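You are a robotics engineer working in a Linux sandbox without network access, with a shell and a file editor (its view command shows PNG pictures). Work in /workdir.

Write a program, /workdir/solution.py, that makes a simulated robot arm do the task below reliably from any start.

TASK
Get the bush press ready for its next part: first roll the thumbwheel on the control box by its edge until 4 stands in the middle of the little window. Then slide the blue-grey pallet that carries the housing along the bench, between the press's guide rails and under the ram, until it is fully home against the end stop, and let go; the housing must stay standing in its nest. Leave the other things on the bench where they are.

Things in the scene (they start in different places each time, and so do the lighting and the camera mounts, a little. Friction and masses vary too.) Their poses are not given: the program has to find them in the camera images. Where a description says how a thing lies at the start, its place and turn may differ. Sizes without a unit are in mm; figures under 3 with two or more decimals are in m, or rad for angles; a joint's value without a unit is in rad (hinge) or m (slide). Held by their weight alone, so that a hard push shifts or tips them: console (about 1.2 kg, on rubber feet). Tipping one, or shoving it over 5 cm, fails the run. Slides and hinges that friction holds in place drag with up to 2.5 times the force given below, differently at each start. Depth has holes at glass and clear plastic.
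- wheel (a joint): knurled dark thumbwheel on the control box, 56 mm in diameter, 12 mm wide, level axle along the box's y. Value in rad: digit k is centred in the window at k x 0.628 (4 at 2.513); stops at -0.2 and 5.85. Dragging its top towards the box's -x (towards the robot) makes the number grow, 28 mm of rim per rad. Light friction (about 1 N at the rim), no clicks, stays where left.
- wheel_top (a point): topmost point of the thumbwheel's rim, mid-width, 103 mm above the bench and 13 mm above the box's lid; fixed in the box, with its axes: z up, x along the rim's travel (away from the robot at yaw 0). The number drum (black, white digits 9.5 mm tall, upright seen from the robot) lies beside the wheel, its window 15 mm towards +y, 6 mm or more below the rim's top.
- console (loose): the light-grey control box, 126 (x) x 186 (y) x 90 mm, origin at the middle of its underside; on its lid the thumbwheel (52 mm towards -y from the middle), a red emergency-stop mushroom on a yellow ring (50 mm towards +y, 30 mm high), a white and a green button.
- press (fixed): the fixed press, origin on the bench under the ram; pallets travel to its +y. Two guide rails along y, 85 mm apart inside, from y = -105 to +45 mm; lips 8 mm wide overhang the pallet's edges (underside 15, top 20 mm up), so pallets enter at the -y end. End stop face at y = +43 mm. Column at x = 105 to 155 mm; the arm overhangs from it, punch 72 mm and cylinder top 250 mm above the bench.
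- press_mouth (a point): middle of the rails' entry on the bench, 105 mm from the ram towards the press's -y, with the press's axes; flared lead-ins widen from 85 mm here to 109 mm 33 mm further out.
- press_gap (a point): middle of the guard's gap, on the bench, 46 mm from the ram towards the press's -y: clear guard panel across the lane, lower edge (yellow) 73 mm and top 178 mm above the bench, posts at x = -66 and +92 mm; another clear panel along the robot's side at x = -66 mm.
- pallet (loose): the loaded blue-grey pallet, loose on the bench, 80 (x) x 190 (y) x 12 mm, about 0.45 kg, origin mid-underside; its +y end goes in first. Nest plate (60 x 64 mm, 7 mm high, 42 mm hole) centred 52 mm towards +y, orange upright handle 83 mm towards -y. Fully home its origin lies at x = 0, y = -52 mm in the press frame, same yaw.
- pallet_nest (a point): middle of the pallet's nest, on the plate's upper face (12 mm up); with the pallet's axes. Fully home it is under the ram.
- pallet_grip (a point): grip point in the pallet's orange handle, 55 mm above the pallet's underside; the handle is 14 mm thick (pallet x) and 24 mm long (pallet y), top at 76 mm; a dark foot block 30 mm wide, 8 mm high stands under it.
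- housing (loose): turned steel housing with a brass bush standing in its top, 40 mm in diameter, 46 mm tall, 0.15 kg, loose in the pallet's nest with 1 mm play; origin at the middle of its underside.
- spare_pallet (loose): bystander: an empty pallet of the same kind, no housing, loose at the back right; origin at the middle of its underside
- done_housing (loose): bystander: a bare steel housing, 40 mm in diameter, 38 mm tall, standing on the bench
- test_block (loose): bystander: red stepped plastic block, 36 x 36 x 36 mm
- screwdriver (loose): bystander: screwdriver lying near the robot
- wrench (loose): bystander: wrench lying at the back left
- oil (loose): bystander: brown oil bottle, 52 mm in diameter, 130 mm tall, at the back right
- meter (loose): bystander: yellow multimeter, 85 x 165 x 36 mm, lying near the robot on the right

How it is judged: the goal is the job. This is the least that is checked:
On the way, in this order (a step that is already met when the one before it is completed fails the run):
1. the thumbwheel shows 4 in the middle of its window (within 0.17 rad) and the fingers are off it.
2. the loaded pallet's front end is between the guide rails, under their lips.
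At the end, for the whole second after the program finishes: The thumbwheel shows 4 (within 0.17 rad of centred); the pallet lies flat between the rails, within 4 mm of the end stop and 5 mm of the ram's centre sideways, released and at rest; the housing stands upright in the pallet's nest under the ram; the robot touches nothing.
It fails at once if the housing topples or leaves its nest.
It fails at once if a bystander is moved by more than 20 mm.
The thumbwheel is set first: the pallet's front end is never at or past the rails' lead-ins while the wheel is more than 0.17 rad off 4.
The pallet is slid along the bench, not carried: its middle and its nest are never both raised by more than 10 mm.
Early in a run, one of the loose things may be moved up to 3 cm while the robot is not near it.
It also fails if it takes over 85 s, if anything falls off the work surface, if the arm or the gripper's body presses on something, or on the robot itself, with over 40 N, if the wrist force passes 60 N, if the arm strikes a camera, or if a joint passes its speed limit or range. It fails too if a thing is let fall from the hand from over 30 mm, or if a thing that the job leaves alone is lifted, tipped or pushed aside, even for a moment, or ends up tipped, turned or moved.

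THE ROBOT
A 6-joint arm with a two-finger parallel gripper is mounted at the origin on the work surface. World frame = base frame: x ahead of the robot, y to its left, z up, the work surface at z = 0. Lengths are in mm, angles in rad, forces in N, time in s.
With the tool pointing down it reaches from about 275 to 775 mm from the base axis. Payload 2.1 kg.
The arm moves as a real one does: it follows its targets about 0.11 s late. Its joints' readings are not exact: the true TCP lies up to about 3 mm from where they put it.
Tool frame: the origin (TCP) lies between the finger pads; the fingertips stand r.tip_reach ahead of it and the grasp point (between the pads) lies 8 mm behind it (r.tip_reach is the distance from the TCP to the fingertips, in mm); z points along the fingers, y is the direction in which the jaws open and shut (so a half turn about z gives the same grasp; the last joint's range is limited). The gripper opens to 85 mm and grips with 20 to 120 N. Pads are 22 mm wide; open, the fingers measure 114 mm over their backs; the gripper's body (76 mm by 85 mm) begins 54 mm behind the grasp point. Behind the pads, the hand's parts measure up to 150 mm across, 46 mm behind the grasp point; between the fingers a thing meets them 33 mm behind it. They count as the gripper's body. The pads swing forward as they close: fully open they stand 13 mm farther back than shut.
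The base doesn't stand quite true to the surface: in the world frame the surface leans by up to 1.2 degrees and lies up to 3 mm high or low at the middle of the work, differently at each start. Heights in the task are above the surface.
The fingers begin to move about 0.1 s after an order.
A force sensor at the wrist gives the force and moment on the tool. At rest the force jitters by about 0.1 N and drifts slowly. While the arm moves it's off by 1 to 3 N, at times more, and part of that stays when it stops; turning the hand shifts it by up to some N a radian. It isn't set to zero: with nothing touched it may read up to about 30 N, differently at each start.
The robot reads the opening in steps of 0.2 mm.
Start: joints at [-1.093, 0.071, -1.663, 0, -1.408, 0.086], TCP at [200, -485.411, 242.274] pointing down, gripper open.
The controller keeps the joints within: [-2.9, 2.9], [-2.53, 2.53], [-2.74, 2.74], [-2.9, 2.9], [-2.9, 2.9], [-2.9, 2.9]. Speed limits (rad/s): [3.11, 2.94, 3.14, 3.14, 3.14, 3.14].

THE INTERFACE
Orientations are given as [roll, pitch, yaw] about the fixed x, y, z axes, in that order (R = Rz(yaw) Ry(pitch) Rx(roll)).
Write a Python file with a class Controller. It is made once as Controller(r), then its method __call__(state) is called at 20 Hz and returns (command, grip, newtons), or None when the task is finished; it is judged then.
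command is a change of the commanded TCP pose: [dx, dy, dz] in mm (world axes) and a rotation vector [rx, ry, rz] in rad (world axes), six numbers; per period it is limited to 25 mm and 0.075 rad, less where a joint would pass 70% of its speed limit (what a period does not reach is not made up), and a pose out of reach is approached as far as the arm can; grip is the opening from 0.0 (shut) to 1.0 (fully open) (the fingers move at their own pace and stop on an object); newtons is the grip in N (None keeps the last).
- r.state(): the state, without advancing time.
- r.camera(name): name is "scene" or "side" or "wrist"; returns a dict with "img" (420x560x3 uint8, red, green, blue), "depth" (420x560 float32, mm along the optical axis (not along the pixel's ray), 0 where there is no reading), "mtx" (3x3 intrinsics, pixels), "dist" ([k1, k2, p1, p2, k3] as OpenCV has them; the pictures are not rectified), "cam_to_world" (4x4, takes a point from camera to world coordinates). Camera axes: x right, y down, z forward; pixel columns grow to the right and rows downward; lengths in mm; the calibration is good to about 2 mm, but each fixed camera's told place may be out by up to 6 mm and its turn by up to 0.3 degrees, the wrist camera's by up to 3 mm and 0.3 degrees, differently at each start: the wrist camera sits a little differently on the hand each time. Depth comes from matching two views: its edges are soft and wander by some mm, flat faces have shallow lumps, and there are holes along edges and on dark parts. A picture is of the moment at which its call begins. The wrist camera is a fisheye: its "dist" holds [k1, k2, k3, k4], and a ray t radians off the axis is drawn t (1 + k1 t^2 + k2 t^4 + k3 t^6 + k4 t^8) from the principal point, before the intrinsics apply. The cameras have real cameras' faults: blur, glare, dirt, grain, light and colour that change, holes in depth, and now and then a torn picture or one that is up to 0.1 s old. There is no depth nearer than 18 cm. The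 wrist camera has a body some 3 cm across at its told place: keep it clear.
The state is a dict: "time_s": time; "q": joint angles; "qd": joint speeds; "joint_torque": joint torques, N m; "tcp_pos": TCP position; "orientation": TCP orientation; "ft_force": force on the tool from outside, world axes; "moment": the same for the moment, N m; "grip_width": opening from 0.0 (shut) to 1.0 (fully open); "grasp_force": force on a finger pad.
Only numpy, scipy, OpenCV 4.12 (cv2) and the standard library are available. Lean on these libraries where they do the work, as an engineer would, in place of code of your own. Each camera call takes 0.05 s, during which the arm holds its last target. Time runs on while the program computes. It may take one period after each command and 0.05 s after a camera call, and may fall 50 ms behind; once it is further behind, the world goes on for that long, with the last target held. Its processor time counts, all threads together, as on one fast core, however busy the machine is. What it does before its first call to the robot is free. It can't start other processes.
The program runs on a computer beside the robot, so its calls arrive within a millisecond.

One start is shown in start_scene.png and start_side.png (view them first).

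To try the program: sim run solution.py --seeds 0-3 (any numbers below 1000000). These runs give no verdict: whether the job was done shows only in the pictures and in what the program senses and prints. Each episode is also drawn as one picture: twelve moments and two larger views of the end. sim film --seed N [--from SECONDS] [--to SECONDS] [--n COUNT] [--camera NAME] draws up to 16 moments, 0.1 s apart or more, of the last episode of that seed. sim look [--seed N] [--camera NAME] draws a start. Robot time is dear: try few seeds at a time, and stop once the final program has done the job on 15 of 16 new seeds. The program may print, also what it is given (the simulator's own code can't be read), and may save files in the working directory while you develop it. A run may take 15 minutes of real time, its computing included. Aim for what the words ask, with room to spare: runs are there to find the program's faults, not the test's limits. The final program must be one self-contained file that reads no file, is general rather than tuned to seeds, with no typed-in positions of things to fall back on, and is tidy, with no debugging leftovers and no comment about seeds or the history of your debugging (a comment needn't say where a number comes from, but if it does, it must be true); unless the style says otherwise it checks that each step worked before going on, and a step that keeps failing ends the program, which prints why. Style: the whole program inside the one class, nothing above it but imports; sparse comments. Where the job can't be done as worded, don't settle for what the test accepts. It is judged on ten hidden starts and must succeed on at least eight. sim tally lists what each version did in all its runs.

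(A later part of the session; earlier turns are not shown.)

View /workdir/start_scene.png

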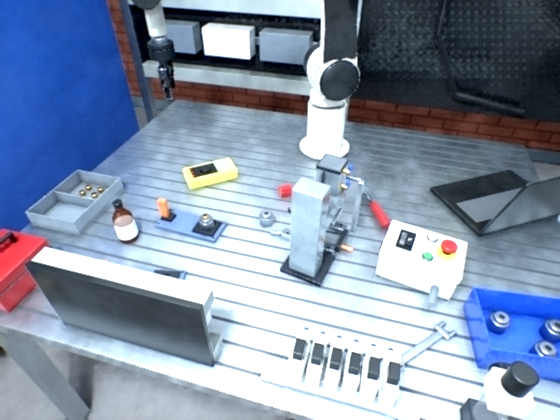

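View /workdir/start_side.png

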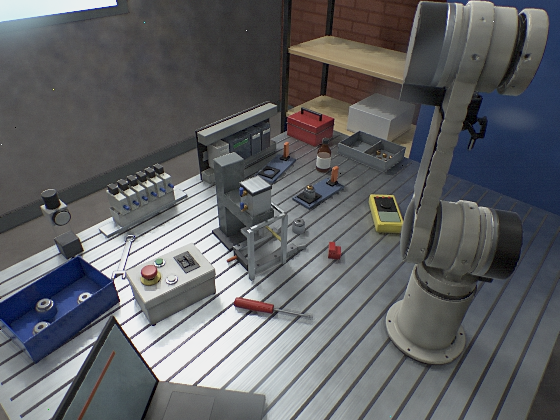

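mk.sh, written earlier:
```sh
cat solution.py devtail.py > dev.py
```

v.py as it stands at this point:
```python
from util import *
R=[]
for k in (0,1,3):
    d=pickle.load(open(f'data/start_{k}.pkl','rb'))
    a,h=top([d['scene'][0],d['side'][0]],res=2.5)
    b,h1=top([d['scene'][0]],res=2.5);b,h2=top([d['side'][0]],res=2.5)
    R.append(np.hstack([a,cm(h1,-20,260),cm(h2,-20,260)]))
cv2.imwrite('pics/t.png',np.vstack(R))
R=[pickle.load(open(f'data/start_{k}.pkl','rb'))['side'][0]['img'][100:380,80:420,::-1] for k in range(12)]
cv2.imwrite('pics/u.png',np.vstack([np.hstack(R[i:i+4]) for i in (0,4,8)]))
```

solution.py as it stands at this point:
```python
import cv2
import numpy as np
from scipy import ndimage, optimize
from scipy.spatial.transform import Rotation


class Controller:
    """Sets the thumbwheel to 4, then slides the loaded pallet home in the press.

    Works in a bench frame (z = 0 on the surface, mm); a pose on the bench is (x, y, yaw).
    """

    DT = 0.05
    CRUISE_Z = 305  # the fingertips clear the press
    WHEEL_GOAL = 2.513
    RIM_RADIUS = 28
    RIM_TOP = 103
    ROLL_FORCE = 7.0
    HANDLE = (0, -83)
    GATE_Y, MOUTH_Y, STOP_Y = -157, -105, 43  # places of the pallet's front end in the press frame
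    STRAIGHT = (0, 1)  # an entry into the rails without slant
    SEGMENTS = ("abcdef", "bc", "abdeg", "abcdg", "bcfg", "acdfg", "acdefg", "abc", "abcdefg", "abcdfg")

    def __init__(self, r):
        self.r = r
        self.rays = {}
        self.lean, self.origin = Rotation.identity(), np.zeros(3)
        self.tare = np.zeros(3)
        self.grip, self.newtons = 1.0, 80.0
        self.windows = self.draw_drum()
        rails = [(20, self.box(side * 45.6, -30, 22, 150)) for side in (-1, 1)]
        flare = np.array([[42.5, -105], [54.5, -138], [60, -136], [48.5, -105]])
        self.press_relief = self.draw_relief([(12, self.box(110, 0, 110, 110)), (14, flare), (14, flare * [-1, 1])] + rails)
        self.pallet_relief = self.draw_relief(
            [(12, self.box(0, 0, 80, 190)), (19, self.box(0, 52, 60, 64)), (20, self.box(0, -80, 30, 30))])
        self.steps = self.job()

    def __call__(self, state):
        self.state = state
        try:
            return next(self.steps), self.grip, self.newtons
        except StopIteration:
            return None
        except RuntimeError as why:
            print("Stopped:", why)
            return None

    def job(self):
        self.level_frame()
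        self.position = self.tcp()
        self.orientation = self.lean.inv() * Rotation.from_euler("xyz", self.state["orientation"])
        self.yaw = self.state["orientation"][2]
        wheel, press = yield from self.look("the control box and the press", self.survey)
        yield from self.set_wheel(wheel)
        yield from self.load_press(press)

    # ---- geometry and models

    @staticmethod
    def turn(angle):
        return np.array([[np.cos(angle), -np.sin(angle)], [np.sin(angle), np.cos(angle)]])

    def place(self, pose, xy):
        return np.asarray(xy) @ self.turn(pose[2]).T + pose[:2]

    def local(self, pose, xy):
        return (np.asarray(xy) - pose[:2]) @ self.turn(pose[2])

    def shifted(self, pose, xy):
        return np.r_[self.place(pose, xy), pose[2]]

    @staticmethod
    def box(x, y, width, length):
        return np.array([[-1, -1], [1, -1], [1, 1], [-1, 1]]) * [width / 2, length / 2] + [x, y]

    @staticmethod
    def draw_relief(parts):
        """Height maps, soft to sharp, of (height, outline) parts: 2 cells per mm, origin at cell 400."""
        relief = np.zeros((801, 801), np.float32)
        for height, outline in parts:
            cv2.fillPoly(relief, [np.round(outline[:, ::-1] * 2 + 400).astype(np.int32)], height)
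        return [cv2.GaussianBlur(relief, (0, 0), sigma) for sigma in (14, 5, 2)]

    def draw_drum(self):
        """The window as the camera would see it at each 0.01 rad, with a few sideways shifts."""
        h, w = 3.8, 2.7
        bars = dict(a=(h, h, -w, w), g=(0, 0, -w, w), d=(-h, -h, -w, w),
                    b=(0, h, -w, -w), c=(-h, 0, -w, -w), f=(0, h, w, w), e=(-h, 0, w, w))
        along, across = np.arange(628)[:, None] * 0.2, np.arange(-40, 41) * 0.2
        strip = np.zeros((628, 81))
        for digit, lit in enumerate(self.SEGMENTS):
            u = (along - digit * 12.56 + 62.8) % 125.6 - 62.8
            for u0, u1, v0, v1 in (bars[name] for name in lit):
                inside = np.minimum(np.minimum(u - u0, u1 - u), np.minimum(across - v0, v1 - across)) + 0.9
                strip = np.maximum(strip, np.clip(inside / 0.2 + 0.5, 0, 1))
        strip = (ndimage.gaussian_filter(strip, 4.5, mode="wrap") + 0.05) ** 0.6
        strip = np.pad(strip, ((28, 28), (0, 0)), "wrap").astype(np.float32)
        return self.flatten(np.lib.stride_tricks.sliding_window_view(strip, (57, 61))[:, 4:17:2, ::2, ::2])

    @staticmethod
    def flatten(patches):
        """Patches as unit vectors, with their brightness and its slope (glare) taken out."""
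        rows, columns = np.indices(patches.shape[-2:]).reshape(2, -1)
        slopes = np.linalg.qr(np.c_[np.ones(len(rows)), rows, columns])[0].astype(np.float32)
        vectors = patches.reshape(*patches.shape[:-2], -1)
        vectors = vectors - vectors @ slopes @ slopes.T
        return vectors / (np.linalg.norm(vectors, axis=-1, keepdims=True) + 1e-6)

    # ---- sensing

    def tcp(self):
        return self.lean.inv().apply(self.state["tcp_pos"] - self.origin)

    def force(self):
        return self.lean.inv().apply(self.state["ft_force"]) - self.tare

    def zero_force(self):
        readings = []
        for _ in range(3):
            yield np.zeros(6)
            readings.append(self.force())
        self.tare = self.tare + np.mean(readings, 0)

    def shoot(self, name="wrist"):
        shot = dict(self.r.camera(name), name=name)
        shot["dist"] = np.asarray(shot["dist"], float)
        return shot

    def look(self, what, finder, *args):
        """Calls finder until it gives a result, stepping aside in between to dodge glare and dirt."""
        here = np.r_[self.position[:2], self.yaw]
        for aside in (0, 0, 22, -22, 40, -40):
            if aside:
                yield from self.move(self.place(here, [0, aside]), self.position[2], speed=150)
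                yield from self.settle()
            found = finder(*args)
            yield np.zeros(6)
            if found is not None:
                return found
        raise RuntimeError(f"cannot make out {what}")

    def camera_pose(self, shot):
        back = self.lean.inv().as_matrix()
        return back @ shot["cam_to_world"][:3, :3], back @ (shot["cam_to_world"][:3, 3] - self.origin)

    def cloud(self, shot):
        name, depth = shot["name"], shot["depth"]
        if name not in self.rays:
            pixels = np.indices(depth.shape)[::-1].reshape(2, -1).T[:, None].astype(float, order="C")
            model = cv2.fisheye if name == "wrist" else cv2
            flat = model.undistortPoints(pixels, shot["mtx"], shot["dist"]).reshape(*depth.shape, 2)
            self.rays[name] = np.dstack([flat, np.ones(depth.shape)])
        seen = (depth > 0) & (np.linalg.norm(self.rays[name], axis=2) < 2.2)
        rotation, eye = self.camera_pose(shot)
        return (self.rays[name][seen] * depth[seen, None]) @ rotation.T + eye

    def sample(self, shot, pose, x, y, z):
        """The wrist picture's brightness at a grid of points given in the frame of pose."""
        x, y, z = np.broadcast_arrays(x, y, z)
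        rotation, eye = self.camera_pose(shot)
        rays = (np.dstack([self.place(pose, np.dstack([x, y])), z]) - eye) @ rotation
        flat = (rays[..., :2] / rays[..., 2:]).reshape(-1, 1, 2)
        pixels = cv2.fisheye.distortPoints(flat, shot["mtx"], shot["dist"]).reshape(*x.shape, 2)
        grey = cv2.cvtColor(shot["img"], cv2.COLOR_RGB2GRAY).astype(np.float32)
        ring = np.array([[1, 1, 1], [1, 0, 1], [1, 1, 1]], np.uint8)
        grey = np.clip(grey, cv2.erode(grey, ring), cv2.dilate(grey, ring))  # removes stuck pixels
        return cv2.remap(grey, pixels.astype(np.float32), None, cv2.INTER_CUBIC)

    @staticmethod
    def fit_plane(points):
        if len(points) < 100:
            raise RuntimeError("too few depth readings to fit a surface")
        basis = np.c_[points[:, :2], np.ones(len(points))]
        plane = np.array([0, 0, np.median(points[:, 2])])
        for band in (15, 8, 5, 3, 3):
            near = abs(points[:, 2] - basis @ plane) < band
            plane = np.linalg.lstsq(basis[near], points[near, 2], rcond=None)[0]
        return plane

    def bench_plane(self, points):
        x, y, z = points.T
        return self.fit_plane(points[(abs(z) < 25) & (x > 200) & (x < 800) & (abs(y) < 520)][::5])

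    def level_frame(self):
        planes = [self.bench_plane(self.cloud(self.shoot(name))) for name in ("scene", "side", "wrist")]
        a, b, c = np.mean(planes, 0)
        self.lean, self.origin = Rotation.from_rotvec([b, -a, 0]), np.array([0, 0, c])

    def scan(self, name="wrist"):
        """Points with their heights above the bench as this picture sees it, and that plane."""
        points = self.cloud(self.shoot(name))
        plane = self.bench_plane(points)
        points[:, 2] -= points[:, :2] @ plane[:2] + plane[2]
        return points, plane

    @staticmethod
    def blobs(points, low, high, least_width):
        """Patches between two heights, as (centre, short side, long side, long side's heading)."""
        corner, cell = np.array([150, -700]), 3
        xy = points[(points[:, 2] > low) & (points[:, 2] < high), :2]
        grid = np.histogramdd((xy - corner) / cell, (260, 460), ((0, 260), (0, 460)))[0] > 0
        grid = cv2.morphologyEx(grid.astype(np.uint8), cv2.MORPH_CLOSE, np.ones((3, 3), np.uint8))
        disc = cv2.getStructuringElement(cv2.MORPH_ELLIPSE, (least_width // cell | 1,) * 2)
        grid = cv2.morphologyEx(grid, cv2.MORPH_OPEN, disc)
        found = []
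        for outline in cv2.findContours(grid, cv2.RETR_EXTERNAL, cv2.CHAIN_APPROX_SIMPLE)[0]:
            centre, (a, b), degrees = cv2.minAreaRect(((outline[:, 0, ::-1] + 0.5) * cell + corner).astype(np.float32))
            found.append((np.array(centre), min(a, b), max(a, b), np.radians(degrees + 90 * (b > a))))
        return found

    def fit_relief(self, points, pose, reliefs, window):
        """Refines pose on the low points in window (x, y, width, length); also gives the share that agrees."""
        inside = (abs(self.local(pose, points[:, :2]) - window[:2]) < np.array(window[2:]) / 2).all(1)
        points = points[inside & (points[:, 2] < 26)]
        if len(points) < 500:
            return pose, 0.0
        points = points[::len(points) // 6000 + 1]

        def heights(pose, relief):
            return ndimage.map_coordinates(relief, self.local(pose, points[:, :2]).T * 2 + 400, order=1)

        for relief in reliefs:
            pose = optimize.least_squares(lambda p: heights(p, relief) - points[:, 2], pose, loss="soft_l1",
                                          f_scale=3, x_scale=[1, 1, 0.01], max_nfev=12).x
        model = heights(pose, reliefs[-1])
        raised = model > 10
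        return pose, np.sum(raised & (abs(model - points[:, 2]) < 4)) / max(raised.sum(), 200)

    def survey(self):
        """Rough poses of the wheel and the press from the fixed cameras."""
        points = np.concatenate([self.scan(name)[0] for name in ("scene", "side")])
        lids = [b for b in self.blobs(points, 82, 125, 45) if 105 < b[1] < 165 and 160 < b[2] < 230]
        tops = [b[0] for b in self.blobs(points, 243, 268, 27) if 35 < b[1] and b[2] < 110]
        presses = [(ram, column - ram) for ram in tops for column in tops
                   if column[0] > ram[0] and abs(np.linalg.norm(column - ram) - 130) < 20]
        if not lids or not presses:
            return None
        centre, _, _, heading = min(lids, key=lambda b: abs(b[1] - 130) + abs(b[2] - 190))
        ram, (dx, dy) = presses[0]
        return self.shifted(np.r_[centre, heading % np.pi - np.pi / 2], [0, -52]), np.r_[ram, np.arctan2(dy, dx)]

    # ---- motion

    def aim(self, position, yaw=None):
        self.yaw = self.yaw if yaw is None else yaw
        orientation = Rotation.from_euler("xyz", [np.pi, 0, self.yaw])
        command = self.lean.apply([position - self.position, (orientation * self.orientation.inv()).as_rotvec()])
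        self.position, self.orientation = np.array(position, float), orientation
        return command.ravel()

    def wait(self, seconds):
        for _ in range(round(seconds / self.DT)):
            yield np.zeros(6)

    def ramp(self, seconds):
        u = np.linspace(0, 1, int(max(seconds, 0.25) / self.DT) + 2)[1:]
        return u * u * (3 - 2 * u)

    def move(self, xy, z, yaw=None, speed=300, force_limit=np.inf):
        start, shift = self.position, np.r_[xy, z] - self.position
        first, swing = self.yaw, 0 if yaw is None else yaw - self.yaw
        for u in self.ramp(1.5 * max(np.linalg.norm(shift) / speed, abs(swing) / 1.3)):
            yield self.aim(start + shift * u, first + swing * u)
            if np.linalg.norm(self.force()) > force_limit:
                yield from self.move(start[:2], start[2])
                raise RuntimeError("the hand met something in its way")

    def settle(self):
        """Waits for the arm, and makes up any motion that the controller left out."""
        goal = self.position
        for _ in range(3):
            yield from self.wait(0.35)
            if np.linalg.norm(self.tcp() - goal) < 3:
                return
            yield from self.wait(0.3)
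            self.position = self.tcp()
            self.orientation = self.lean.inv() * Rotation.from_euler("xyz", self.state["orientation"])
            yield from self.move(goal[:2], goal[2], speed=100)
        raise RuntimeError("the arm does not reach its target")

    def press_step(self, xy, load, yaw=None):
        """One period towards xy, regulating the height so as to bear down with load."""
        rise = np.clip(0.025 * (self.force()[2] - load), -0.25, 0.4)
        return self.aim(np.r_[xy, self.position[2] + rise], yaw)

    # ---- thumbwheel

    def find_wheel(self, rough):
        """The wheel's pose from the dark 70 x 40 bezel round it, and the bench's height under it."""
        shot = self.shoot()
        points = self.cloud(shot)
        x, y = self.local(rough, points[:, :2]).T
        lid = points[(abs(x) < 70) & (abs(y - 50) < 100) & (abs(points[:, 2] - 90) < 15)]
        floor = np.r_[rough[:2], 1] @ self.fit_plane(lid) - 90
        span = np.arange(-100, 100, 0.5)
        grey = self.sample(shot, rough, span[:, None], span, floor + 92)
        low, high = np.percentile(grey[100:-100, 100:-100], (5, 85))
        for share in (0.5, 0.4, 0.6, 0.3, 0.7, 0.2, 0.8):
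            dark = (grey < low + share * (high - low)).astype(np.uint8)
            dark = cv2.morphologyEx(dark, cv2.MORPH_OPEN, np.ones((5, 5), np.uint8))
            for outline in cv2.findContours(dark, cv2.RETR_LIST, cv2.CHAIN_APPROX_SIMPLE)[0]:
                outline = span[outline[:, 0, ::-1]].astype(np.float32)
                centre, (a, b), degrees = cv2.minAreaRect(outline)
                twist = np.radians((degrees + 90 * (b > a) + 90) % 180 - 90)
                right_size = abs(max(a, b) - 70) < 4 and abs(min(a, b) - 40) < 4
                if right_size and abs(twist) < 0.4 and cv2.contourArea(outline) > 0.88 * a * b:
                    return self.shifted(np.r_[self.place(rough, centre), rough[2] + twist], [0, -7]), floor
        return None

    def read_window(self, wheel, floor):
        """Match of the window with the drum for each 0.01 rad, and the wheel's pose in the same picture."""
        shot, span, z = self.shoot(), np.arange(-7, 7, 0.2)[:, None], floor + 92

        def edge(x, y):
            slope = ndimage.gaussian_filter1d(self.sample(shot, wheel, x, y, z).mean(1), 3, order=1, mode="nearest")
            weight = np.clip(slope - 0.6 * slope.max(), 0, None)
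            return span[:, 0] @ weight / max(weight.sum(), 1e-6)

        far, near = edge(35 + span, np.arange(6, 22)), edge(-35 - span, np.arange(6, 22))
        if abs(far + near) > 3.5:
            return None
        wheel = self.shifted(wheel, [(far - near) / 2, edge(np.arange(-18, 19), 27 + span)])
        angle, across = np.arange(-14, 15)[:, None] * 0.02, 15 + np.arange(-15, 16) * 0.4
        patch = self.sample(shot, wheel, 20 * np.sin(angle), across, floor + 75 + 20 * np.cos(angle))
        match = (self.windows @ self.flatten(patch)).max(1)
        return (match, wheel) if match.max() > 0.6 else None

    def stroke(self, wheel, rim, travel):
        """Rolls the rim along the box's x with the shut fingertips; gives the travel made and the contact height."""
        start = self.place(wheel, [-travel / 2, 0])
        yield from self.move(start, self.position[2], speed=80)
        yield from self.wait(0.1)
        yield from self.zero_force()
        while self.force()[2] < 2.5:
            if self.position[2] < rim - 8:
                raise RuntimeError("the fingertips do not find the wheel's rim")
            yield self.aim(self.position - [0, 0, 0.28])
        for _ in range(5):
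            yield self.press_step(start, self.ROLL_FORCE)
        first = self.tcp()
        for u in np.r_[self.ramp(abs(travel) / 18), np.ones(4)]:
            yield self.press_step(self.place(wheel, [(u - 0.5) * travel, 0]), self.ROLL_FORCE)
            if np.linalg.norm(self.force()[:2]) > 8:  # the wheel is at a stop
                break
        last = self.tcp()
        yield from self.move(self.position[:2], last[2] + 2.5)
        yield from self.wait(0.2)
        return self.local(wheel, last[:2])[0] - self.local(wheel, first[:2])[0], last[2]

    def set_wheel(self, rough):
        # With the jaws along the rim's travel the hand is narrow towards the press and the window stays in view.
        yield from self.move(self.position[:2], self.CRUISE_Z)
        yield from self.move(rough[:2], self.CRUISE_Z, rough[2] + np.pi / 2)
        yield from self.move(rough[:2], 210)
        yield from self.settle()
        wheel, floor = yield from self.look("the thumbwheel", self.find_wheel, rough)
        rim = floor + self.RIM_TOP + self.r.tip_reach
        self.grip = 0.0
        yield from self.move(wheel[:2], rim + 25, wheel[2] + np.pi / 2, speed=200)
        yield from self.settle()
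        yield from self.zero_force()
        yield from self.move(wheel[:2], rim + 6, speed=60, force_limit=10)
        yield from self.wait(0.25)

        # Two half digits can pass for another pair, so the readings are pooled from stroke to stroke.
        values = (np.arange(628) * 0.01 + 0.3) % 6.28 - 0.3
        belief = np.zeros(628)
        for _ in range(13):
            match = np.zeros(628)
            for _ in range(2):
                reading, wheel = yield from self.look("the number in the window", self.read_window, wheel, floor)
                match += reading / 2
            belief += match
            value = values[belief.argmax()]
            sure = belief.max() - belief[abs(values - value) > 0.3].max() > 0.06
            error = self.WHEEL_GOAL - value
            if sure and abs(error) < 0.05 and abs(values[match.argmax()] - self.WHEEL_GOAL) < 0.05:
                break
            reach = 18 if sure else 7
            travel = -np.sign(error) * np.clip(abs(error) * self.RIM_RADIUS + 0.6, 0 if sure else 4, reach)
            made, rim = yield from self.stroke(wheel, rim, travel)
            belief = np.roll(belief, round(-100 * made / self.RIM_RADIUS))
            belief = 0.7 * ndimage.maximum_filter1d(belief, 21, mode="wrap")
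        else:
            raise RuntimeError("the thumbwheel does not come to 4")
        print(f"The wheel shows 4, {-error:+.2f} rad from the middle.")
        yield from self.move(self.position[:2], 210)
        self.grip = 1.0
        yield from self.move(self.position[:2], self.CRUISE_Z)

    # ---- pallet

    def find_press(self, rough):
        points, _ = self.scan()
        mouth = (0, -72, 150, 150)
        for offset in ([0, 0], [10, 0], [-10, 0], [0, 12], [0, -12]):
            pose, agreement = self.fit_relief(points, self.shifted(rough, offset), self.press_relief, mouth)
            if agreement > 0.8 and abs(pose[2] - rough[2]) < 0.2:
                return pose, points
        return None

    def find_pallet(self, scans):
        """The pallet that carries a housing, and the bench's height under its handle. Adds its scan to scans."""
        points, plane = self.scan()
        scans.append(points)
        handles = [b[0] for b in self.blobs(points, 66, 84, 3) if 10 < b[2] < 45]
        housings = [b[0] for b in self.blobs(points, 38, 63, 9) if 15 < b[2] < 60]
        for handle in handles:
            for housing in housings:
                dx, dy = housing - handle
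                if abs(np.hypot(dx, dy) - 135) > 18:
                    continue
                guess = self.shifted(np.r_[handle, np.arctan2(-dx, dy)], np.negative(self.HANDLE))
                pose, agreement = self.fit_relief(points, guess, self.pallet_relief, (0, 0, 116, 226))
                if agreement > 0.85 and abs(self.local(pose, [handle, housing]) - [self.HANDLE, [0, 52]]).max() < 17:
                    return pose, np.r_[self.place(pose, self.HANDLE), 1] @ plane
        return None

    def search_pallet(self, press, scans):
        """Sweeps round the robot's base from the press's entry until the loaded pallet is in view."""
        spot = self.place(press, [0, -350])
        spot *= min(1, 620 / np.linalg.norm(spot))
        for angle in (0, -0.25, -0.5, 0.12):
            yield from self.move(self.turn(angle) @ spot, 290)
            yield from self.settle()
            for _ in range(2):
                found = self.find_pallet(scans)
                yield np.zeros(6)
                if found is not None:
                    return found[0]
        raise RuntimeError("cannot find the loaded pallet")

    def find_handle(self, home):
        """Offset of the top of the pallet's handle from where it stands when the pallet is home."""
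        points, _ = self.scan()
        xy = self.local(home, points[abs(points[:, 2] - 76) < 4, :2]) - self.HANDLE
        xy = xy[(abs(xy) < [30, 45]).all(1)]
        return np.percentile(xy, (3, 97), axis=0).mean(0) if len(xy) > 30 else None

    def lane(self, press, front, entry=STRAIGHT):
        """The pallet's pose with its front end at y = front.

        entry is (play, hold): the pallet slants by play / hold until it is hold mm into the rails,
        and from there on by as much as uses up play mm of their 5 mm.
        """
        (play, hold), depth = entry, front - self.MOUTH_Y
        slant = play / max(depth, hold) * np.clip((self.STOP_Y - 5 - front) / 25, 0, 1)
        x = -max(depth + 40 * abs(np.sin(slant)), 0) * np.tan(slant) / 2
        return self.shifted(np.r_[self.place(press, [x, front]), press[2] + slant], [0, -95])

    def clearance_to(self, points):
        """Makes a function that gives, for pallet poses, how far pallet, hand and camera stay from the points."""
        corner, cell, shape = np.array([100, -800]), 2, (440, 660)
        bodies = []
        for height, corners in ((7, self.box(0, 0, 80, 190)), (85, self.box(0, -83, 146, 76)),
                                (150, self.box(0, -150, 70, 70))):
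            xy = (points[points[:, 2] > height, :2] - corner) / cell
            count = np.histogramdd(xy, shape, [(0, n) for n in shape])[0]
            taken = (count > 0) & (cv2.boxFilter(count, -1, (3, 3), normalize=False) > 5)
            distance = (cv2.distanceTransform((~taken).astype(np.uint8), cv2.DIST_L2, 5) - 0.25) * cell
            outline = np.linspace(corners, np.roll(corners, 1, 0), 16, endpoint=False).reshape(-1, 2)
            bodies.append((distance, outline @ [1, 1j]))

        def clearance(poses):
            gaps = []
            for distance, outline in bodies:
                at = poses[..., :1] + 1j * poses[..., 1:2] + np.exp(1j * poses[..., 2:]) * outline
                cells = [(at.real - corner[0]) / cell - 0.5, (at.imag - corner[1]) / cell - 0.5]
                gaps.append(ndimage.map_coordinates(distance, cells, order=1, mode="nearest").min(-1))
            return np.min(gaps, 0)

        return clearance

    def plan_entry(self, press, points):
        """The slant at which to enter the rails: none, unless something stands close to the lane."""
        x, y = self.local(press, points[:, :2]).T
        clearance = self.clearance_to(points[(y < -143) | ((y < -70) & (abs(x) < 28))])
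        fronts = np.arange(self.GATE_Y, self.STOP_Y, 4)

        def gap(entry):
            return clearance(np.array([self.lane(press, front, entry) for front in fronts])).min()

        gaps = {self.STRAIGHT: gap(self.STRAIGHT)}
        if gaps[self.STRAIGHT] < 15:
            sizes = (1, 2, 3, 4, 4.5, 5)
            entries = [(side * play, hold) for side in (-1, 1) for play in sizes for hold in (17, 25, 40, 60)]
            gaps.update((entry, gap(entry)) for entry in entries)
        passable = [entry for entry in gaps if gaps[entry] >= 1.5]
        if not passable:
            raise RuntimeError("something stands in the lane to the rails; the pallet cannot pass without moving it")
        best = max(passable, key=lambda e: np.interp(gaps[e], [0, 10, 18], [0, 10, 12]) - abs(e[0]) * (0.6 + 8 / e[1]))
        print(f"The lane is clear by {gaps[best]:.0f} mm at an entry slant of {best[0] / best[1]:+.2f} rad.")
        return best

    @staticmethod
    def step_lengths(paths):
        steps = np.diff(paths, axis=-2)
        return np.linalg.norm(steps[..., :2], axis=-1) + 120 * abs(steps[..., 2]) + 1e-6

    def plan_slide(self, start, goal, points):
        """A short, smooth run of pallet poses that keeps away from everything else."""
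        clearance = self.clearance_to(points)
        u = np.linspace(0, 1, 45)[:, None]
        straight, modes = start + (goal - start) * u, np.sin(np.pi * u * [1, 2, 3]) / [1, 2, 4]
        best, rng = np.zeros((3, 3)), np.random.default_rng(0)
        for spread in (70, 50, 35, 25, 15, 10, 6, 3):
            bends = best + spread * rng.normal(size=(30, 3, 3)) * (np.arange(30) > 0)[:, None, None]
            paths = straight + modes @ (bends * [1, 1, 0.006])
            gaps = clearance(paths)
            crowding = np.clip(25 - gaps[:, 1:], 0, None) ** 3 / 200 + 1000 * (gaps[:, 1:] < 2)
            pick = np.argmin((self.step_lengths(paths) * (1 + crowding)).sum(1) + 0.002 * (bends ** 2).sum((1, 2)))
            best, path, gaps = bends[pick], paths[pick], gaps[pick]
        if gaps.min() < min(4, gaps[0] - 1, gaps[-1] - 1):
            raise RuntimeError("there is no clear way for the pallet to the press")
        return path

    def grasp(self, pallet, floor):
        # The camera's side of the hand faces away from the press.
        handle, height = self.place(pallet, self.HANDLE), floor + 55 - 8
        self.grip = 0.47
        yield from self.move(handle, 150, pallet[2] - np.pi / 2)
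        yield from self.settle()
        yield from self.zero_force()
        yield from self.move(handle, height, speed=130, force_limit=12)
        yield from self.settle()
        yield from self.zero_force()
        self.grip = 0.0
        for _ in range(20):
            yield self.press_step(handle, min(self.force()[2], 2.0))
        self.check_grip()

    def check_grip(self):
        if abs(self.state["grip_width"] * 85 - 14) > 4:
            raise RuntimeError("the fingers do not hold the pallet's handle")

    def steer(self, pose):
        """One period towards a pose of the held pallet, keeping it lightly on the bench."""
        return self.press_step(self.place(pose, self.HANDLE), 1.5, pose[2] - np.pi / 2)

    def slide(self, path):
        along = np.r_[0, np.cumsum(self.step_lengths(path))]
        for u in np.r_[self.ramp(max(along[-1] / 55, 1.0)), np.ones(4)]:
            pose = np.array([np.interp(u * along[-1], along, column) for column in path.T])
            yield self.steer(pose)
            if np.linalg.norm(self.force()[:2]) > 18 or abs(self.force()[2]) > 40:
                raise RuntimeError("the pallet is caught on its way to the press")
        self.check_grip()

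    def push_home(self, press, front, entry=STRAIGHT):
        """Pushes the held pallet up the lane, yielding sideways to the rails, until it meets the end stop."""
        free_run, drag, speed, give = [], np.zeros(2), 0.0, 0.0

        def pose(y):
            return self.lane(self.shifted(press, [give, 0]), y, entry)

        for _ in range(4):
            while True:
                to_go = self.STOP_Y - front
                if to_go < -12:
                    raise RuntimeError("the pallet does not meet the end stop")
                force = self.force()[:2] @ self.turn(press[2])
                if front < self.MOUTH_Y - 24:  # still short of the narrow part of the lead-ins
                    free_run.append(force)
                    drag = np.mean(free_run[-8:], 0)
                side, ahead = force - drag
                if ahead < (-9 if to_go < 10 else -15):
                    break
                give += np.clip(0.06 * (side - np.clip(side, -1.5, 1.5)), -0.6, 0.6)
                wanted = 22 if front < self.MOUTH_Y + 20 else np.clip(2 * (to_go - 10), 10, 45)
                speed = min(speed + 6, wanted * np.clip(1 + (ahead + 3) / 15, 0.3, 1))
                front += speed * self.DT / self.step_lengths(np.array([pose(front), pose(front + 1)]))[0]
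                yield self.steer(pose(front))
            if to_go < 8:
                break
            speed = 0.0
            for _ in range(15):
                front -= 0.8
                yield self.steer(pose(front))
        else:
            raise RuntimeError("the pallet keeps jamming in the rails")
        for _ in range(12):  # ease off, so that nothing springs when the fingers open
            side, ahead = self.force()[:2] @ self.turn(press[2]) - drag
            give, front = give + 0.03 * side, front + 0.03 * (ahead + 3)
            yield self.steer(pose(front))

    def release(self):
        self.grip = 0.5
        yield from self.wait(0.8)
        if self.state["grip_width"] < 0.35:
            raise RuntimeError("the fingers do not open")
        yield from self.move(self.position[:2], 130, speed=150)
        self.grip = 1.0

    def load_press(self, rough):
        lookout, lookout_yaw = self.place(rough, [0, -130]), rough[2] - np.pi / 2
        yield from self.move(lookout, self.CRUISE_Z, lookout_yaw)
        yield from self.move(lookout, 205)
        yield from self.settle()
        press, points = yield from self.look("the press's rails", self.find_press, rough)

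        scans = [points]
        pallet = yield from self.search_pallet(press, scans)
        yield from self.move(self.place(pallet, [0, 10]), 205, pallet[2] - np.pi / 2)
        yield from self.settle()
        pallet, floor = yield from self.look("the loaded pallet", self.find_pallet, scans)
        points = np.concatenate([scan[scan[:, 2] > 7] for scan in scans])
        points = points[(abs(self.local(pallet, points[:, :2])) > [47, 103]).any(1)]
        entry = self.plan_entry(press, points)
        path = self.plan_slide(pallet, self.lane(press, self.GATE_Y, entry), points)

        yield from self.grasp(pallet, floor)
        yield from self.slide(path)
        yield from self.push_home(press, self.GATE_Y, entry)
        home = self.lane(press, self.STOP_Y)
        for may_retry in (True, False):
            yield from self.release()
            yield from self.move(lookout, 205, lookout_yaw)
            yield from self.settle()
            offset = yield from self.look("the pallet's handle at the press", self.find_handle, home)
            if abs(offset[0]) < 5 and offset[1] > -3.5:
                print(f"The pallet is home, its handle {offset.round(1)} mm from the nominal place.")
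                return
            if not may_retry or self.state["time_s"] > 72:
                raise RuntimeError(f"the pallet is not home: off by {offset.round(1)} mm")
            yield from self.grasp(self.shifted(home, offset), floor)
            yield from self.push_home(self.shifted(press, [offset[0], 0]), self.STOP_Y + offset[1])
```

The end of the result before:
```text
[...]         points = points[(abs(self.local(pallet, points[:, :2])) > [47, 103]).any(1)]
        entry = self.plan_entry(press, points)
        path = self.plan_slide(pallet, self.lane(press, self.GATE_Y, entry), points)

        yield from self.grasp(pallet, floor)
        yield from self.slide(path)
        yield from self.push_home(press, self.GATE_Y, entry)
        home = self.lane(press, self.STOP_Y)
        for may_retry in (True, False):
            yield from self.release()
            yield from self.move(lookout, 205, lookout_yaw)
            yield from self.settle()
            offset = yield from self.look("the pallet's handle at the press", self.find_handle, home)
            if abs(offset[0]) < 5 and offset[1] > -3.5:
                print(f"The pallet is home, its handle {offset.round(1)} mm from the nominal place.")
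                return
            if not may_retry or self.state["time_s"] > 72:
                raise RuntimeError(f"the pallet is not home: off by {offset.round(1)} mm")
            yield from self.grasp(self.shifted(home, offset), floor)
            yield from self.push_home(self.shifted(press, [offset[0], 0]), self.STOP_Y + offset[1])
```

```bash
cd /workdir; python3 - <<'E'
s=open('solution.py').read()
s=s.replace('''        self.press_relief = self.draw_relief([(12, self.box(110, 0, 110, 110)), (14, flare), (14, flare * [-1, 1])] + rails)
''','''        column_foot = (12, self.box(110, 0, 110, 110))
        self.press_relief = self.draw_relief([column_foot, (14, flare), (14, flare * [-1, 1])] + rails)
''')
open('solution.py','w').write(s)
E
sh mk.sh; sim run solution.py --seeds 200-207 | grep -v -e drawn -e printed: | sed 's/peaks (.*limit)//'
```

```text
seed 200: ran (49.79 s, 0.14 s of it while the program computed)
  : {'wrist_N': 13.36, 'joint_speed': 0.33}
    The wheel shows 4, -0.00 rad from the middle.
    The lane is clear by 83 mm at an entry slant of +0.00 rad.
    The pallet is home, its handle [ 1.7 -1.6] mm from the nominal place.
seed 201: ran (52.83 s, 0.28 s of it while the program computed)
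  : {'wrist_N': 12.33, 'joint_speed': 0.32}
    The wheel shows 4, -0.00 rad from the middle.
    The lane is clear by 27 mm at an entry slant of +0.00 rad.
    The pallet is home, its handle [ 1.2 -1.3] mm from the nominal place.
seed 202: ran (47.29 s, 0.14 s of it while the program computed)
  : {'wrist_N': 12.56, 'joint_speed': 0.32}
    The wheel shows 4, -0.03 rad from the middle.
    The lane is clear by 83 mm at an entry slant of +0.00 rad.
    The pallet is home, its handle [ 1.2 -1.1] mm from the nominal place.
seed 203: ran (45.27 s, 0.12 s of it while the program computed)
  : {'wrist_N': 14.0, 'joint_speed': 0.31}
    The wheel shows 4, -0.01 rad from the middle.
    The lane is clear by 37 mm at an entry slant of +0.00 rad.
    The pallet is home, its handle [ 0.7 -1.2] mm from the nominal place.
seed 204: ran (43.46 s, 0.06 s of it while the program computed)
  : {'wrist_N': 13.53, 'joint_speed': 0.32}
    The wheel shows 4, -0.00 rad from the middle.
    The lane is clear by 35 mm at an entry slant of +0.00 rad.
    The pallet is home, its handle [ 1.3 -2.1] mm from the nominal place.
seed 205: ran (49.55 s, 0.1 s of it while the program computed)
  : {'wrist_N': 13.97, 'joint_speed': 0.32}
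    The wheel shows 4, -0.02 rad from the middle.
    The lane is clear by 66 mm at an entry slant of +0.00 rad.
    The pallet is home, its handle [ 1.7 -1. ] mm from the nominal place.
seed 206: ran (45.45 s, 0.15 s of it while the program computed)
  : {'wrist_N': 13.88, 'joint_speed': 0.31}
    The wheel shows 4, -0.00 rad from the middle.
    The lane is clear by 85 mm at an entry slant of +0.00 rad.
    The pallet is home, its handle [ 0.6 -1.1] mm from the nominal place.
seed 207: ran (46.63 s, 0.23 s of it while the program computed)
  : {'wrist_N': 13.47, 'joint_speed': 0.32}
    The wheel shows 4, +0.01 rad from the middle.
    The lane is clear by 33 mm at an entry slant of +0.00 rad.
    The pallet is home, its handle [ 2.5 -1.2] mm from the nominal place.
8 run
```

```bash
cd /workdir; sim run solution.py --seeds 208-215 | grep -v -e drawn -e printed: | sed 's/peaks (.*limit)//'
python3 - <<'E'
import cv2,glob,numpy as np
I=[]
for s in range(200,216):
    im=cv2.imread(glob.glob(f'pics/film_*_{s}.png')[0]);a=np.hstack([im[780:1000,200:400],im[800:1020,730:960]]);cv2.putText(a,str(s),(2,16),0,.6,(0,255,255),2);I.append(a)
cv2.imwrite('pics/t.png',np.vstack([np.hstack(I[i:i+4]) for i in range(0,16,4)]))
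E
```

View /workdir/pics/t.png

```text
seed 208: ran (34.79 s, 0.19 s of it while the program computed)
  : {'wrist_N': 12.15, 'joint_speed': 0.32}
    The wheel shows 4, -0.03 rad from the middle.
    Stopped: something stands in the lane to the rails; the pallet cannot pass without moving it
seed 209: ran (50.34 s, 0.19 s of it while the program computed)
  : {'wrist_N': 14.1, 'joint_speed': 0.32}
    The wheel shows 4, +0.01 rad from the middle.
    The lane is clear by 67 mm at an entry slant of +0.00 rad.
    The pallet is home, its handle [ 1.2 -1.5] mm from the nominal place.
seed 210: ran (48.29 s, 0.19 s of it while the program computed)
  : {'wrist_N': 12.81, 'joint_speed': 0.37}
    The wheel shows 4, -0.02 rad from the middle.
    The lane is clear by 13 mm at an entry slant of +0.00 rad.
    The pallet is home, its handle [-0.8 -0.8] mm from the nominal place.
seed 211: ran (52.31 s, 0.16 s of it while the program computed)
  : {'wrist_N': 12.33, 'joint_speed': 0.31}
    The wheel shows 4, +0.01 rad from the middle.
    The lane is clear by 101 mm at an entry slant of +0.00 rad.
    The pallet is home, its handle [ 0.8 -1.5] mm from the nominal place.
seed 212: ran (47.53 s, 0.33 s of it while the program computed)
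  : {'wrist_N': 12.65, 'joint_speed': 0.29}
    The wheel shows 4, +0.02 rad from the middle.
    The lane is clear by 81 mm at an entry slant of +0.00 rad.
    The pallet is home, its handle [ 1.6 -1.6] mm from the nominal place.
seed 213: ran (48.83 s, 0.12 s of it while the program computed)
  : {'wrist_N': 13.52, 'joint_speed': 0.31}
    The wheel shows 4, -0.00 rad from the middle.
    The lane is clear by 61 mm at an entry slant of +0.00 rad.
    The pallet is home, its handle [ 0.6 -0.8] mm from the nominal place.
seed 214: ran (44.24 s, 0.09 s of it while the program computed)
  : {'wrist_N': 12.36, 'joint_speed': 0.29}
    The wheel shows 4, +0.03 rad from the middle.
    The lane is clear by 115 mm at an entry slant of +0.00 rad.
    The pallet is home, its handle [-0.2 -1.5] mm from the nominal place.
seed 215: ran (49.17 s, 0.27 s of it while the program computed)
  : {'wrist_N': 12.08, 'joint_speed': 0.32}
    The wheel shows 4, -0.00 rad from the middle.
    The lane is clear by 11 mm at an entry slant of -0.26 rad.
    The pallet is home, its handle [ 0.5 -1.4] mm from the nominal place.
8 run
```

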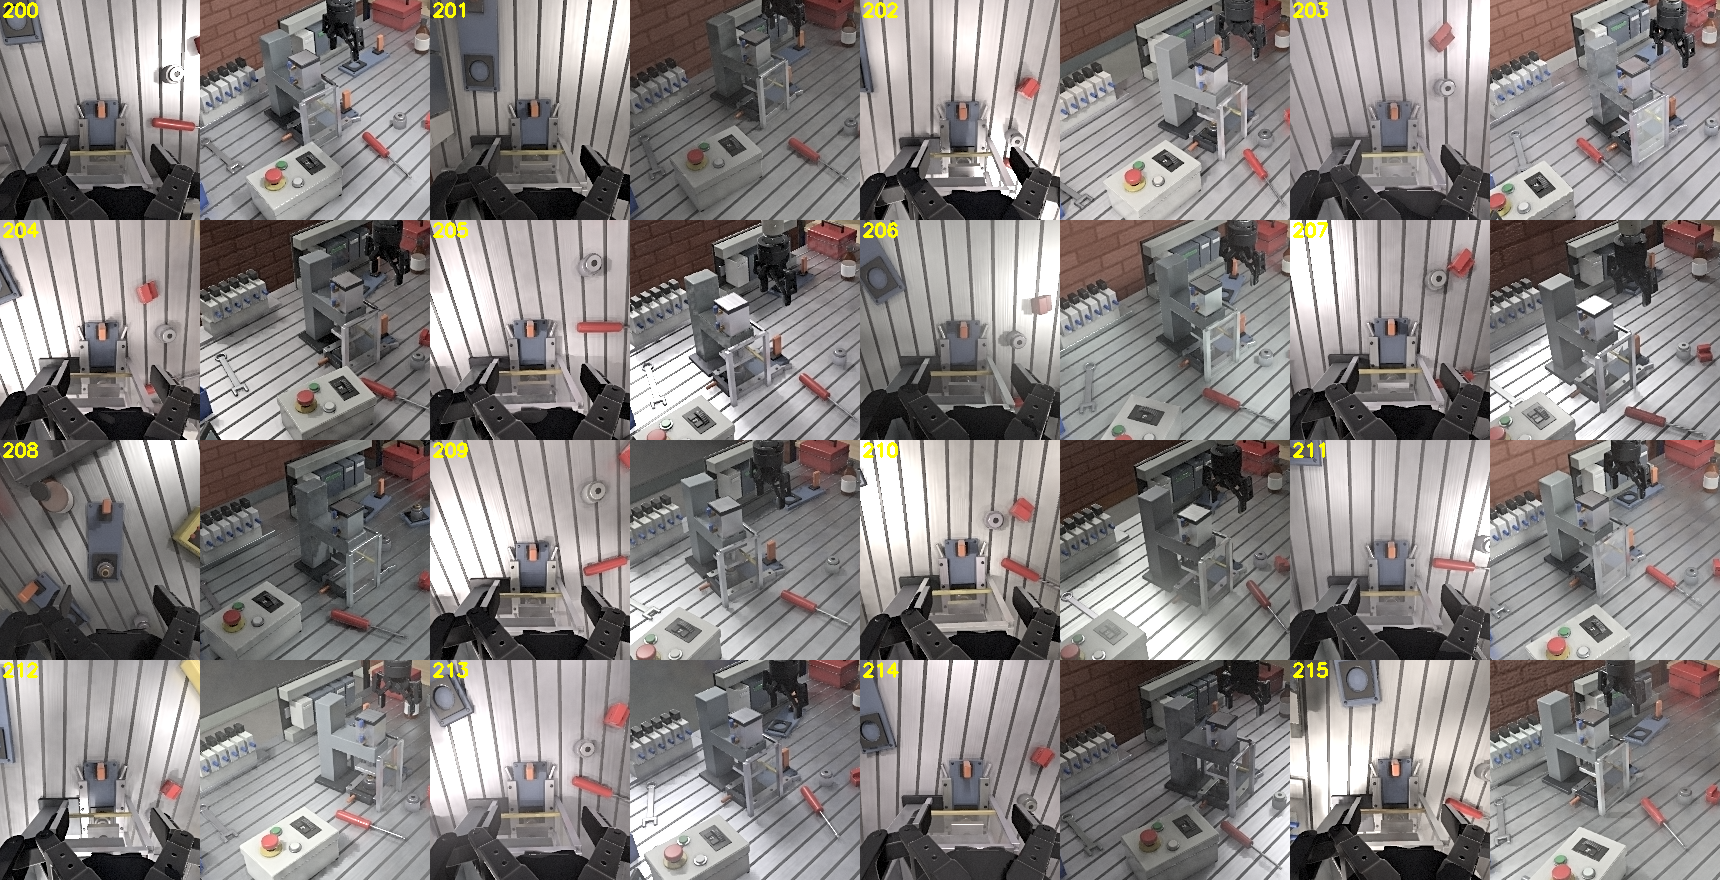

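```bash
cd /workdir; sim film --seed 208 --from 29 --to 33 --n 6 --camera wrist | tee /tmp/o; cp $(grep -o '/workdir/pics/[^ ]*png' /tmp/o) pics/t.png; sim tally | tail -12
```

View /workdir/pics/t.png

```text
picture: /workdir/pics/part_0_208.png
version 1, dump.py: 1 runs, on seeds 0; peak wrist force 0 N, highest fall 0 mm, largest shift of a thing to be left alone 0 mm
version 2, dump.py: 11 runs, on seeds 1-11; peak wrist force 0 N, highest fall 0 mm, largest shift of a thing to be left alone 0 mm
version 3, ex1.py: 2 runs, on seeds 0,4; peak wrist force 2 N, highest fall 0 mm, largest shift of a thing to be left alone 0 mm
version 4, ex2.py: 1 runs, on seeds 0; peak wrist force 36 N, highest fall 0 mm, largest shift of a thing to be left alone 0 mm
version 5, ex2.py: 1 runs, on seeds 0; peak wrist force 17 N, highest fall 0 mm, largest shift of a thing to be left alone 0 mm
version 6, ex2.py: 1 runs, on seeds 0; peak wrist force 12 N, highest fall 0 mm, largest shift of a thing to be left alone 0 mm
version 7, dev.py: 5 runs, on seeds 1,3,6-8; peak wrist force 12 N, highest fall 0 mm, largest shift of a thing to be left alone 0 mm
version 8, dev.py: 5 runs, on seeds 1-2,7-8,11; peak wrist force 14 N, highest fall 0 mm, largest shift of a thing to be left alone 0 mm
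version 9, solution.py: 10 runs, on seeds 100-109; peak wrist force 22 N, highest fall 0 mm, largest shift of a thing to be left alone 0 mm
version 10, dev.py: 2 runs, on seeds 107,109; peak wrist force 22 N, highest fall 0 mm, largest shift of a thing to be left alone 0 mm
version 11, dev.py: 1 runs, on seeds 109; peak wrist force 14 N, highest fall 0 mm, largest shift of a thing to be left alone 0 mm
version 12, solution.py as it stands: 16 runs, on seeds 200-215; peak wrist force 14 N, highest fall 0 mm, largest shift of a thing to be left alone 0 mm
```

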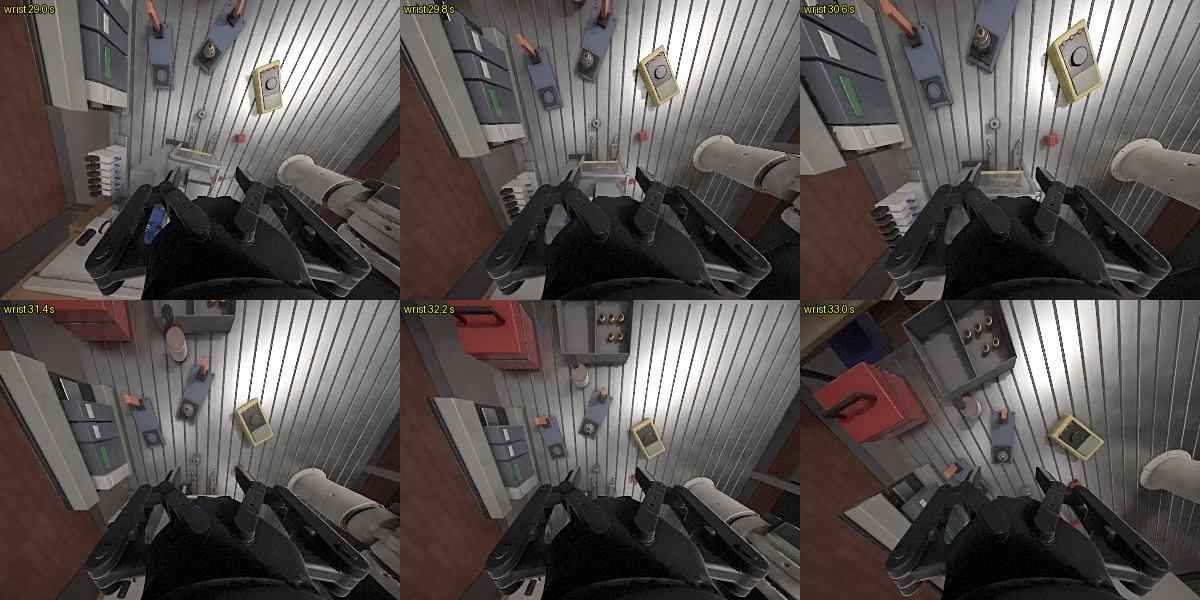

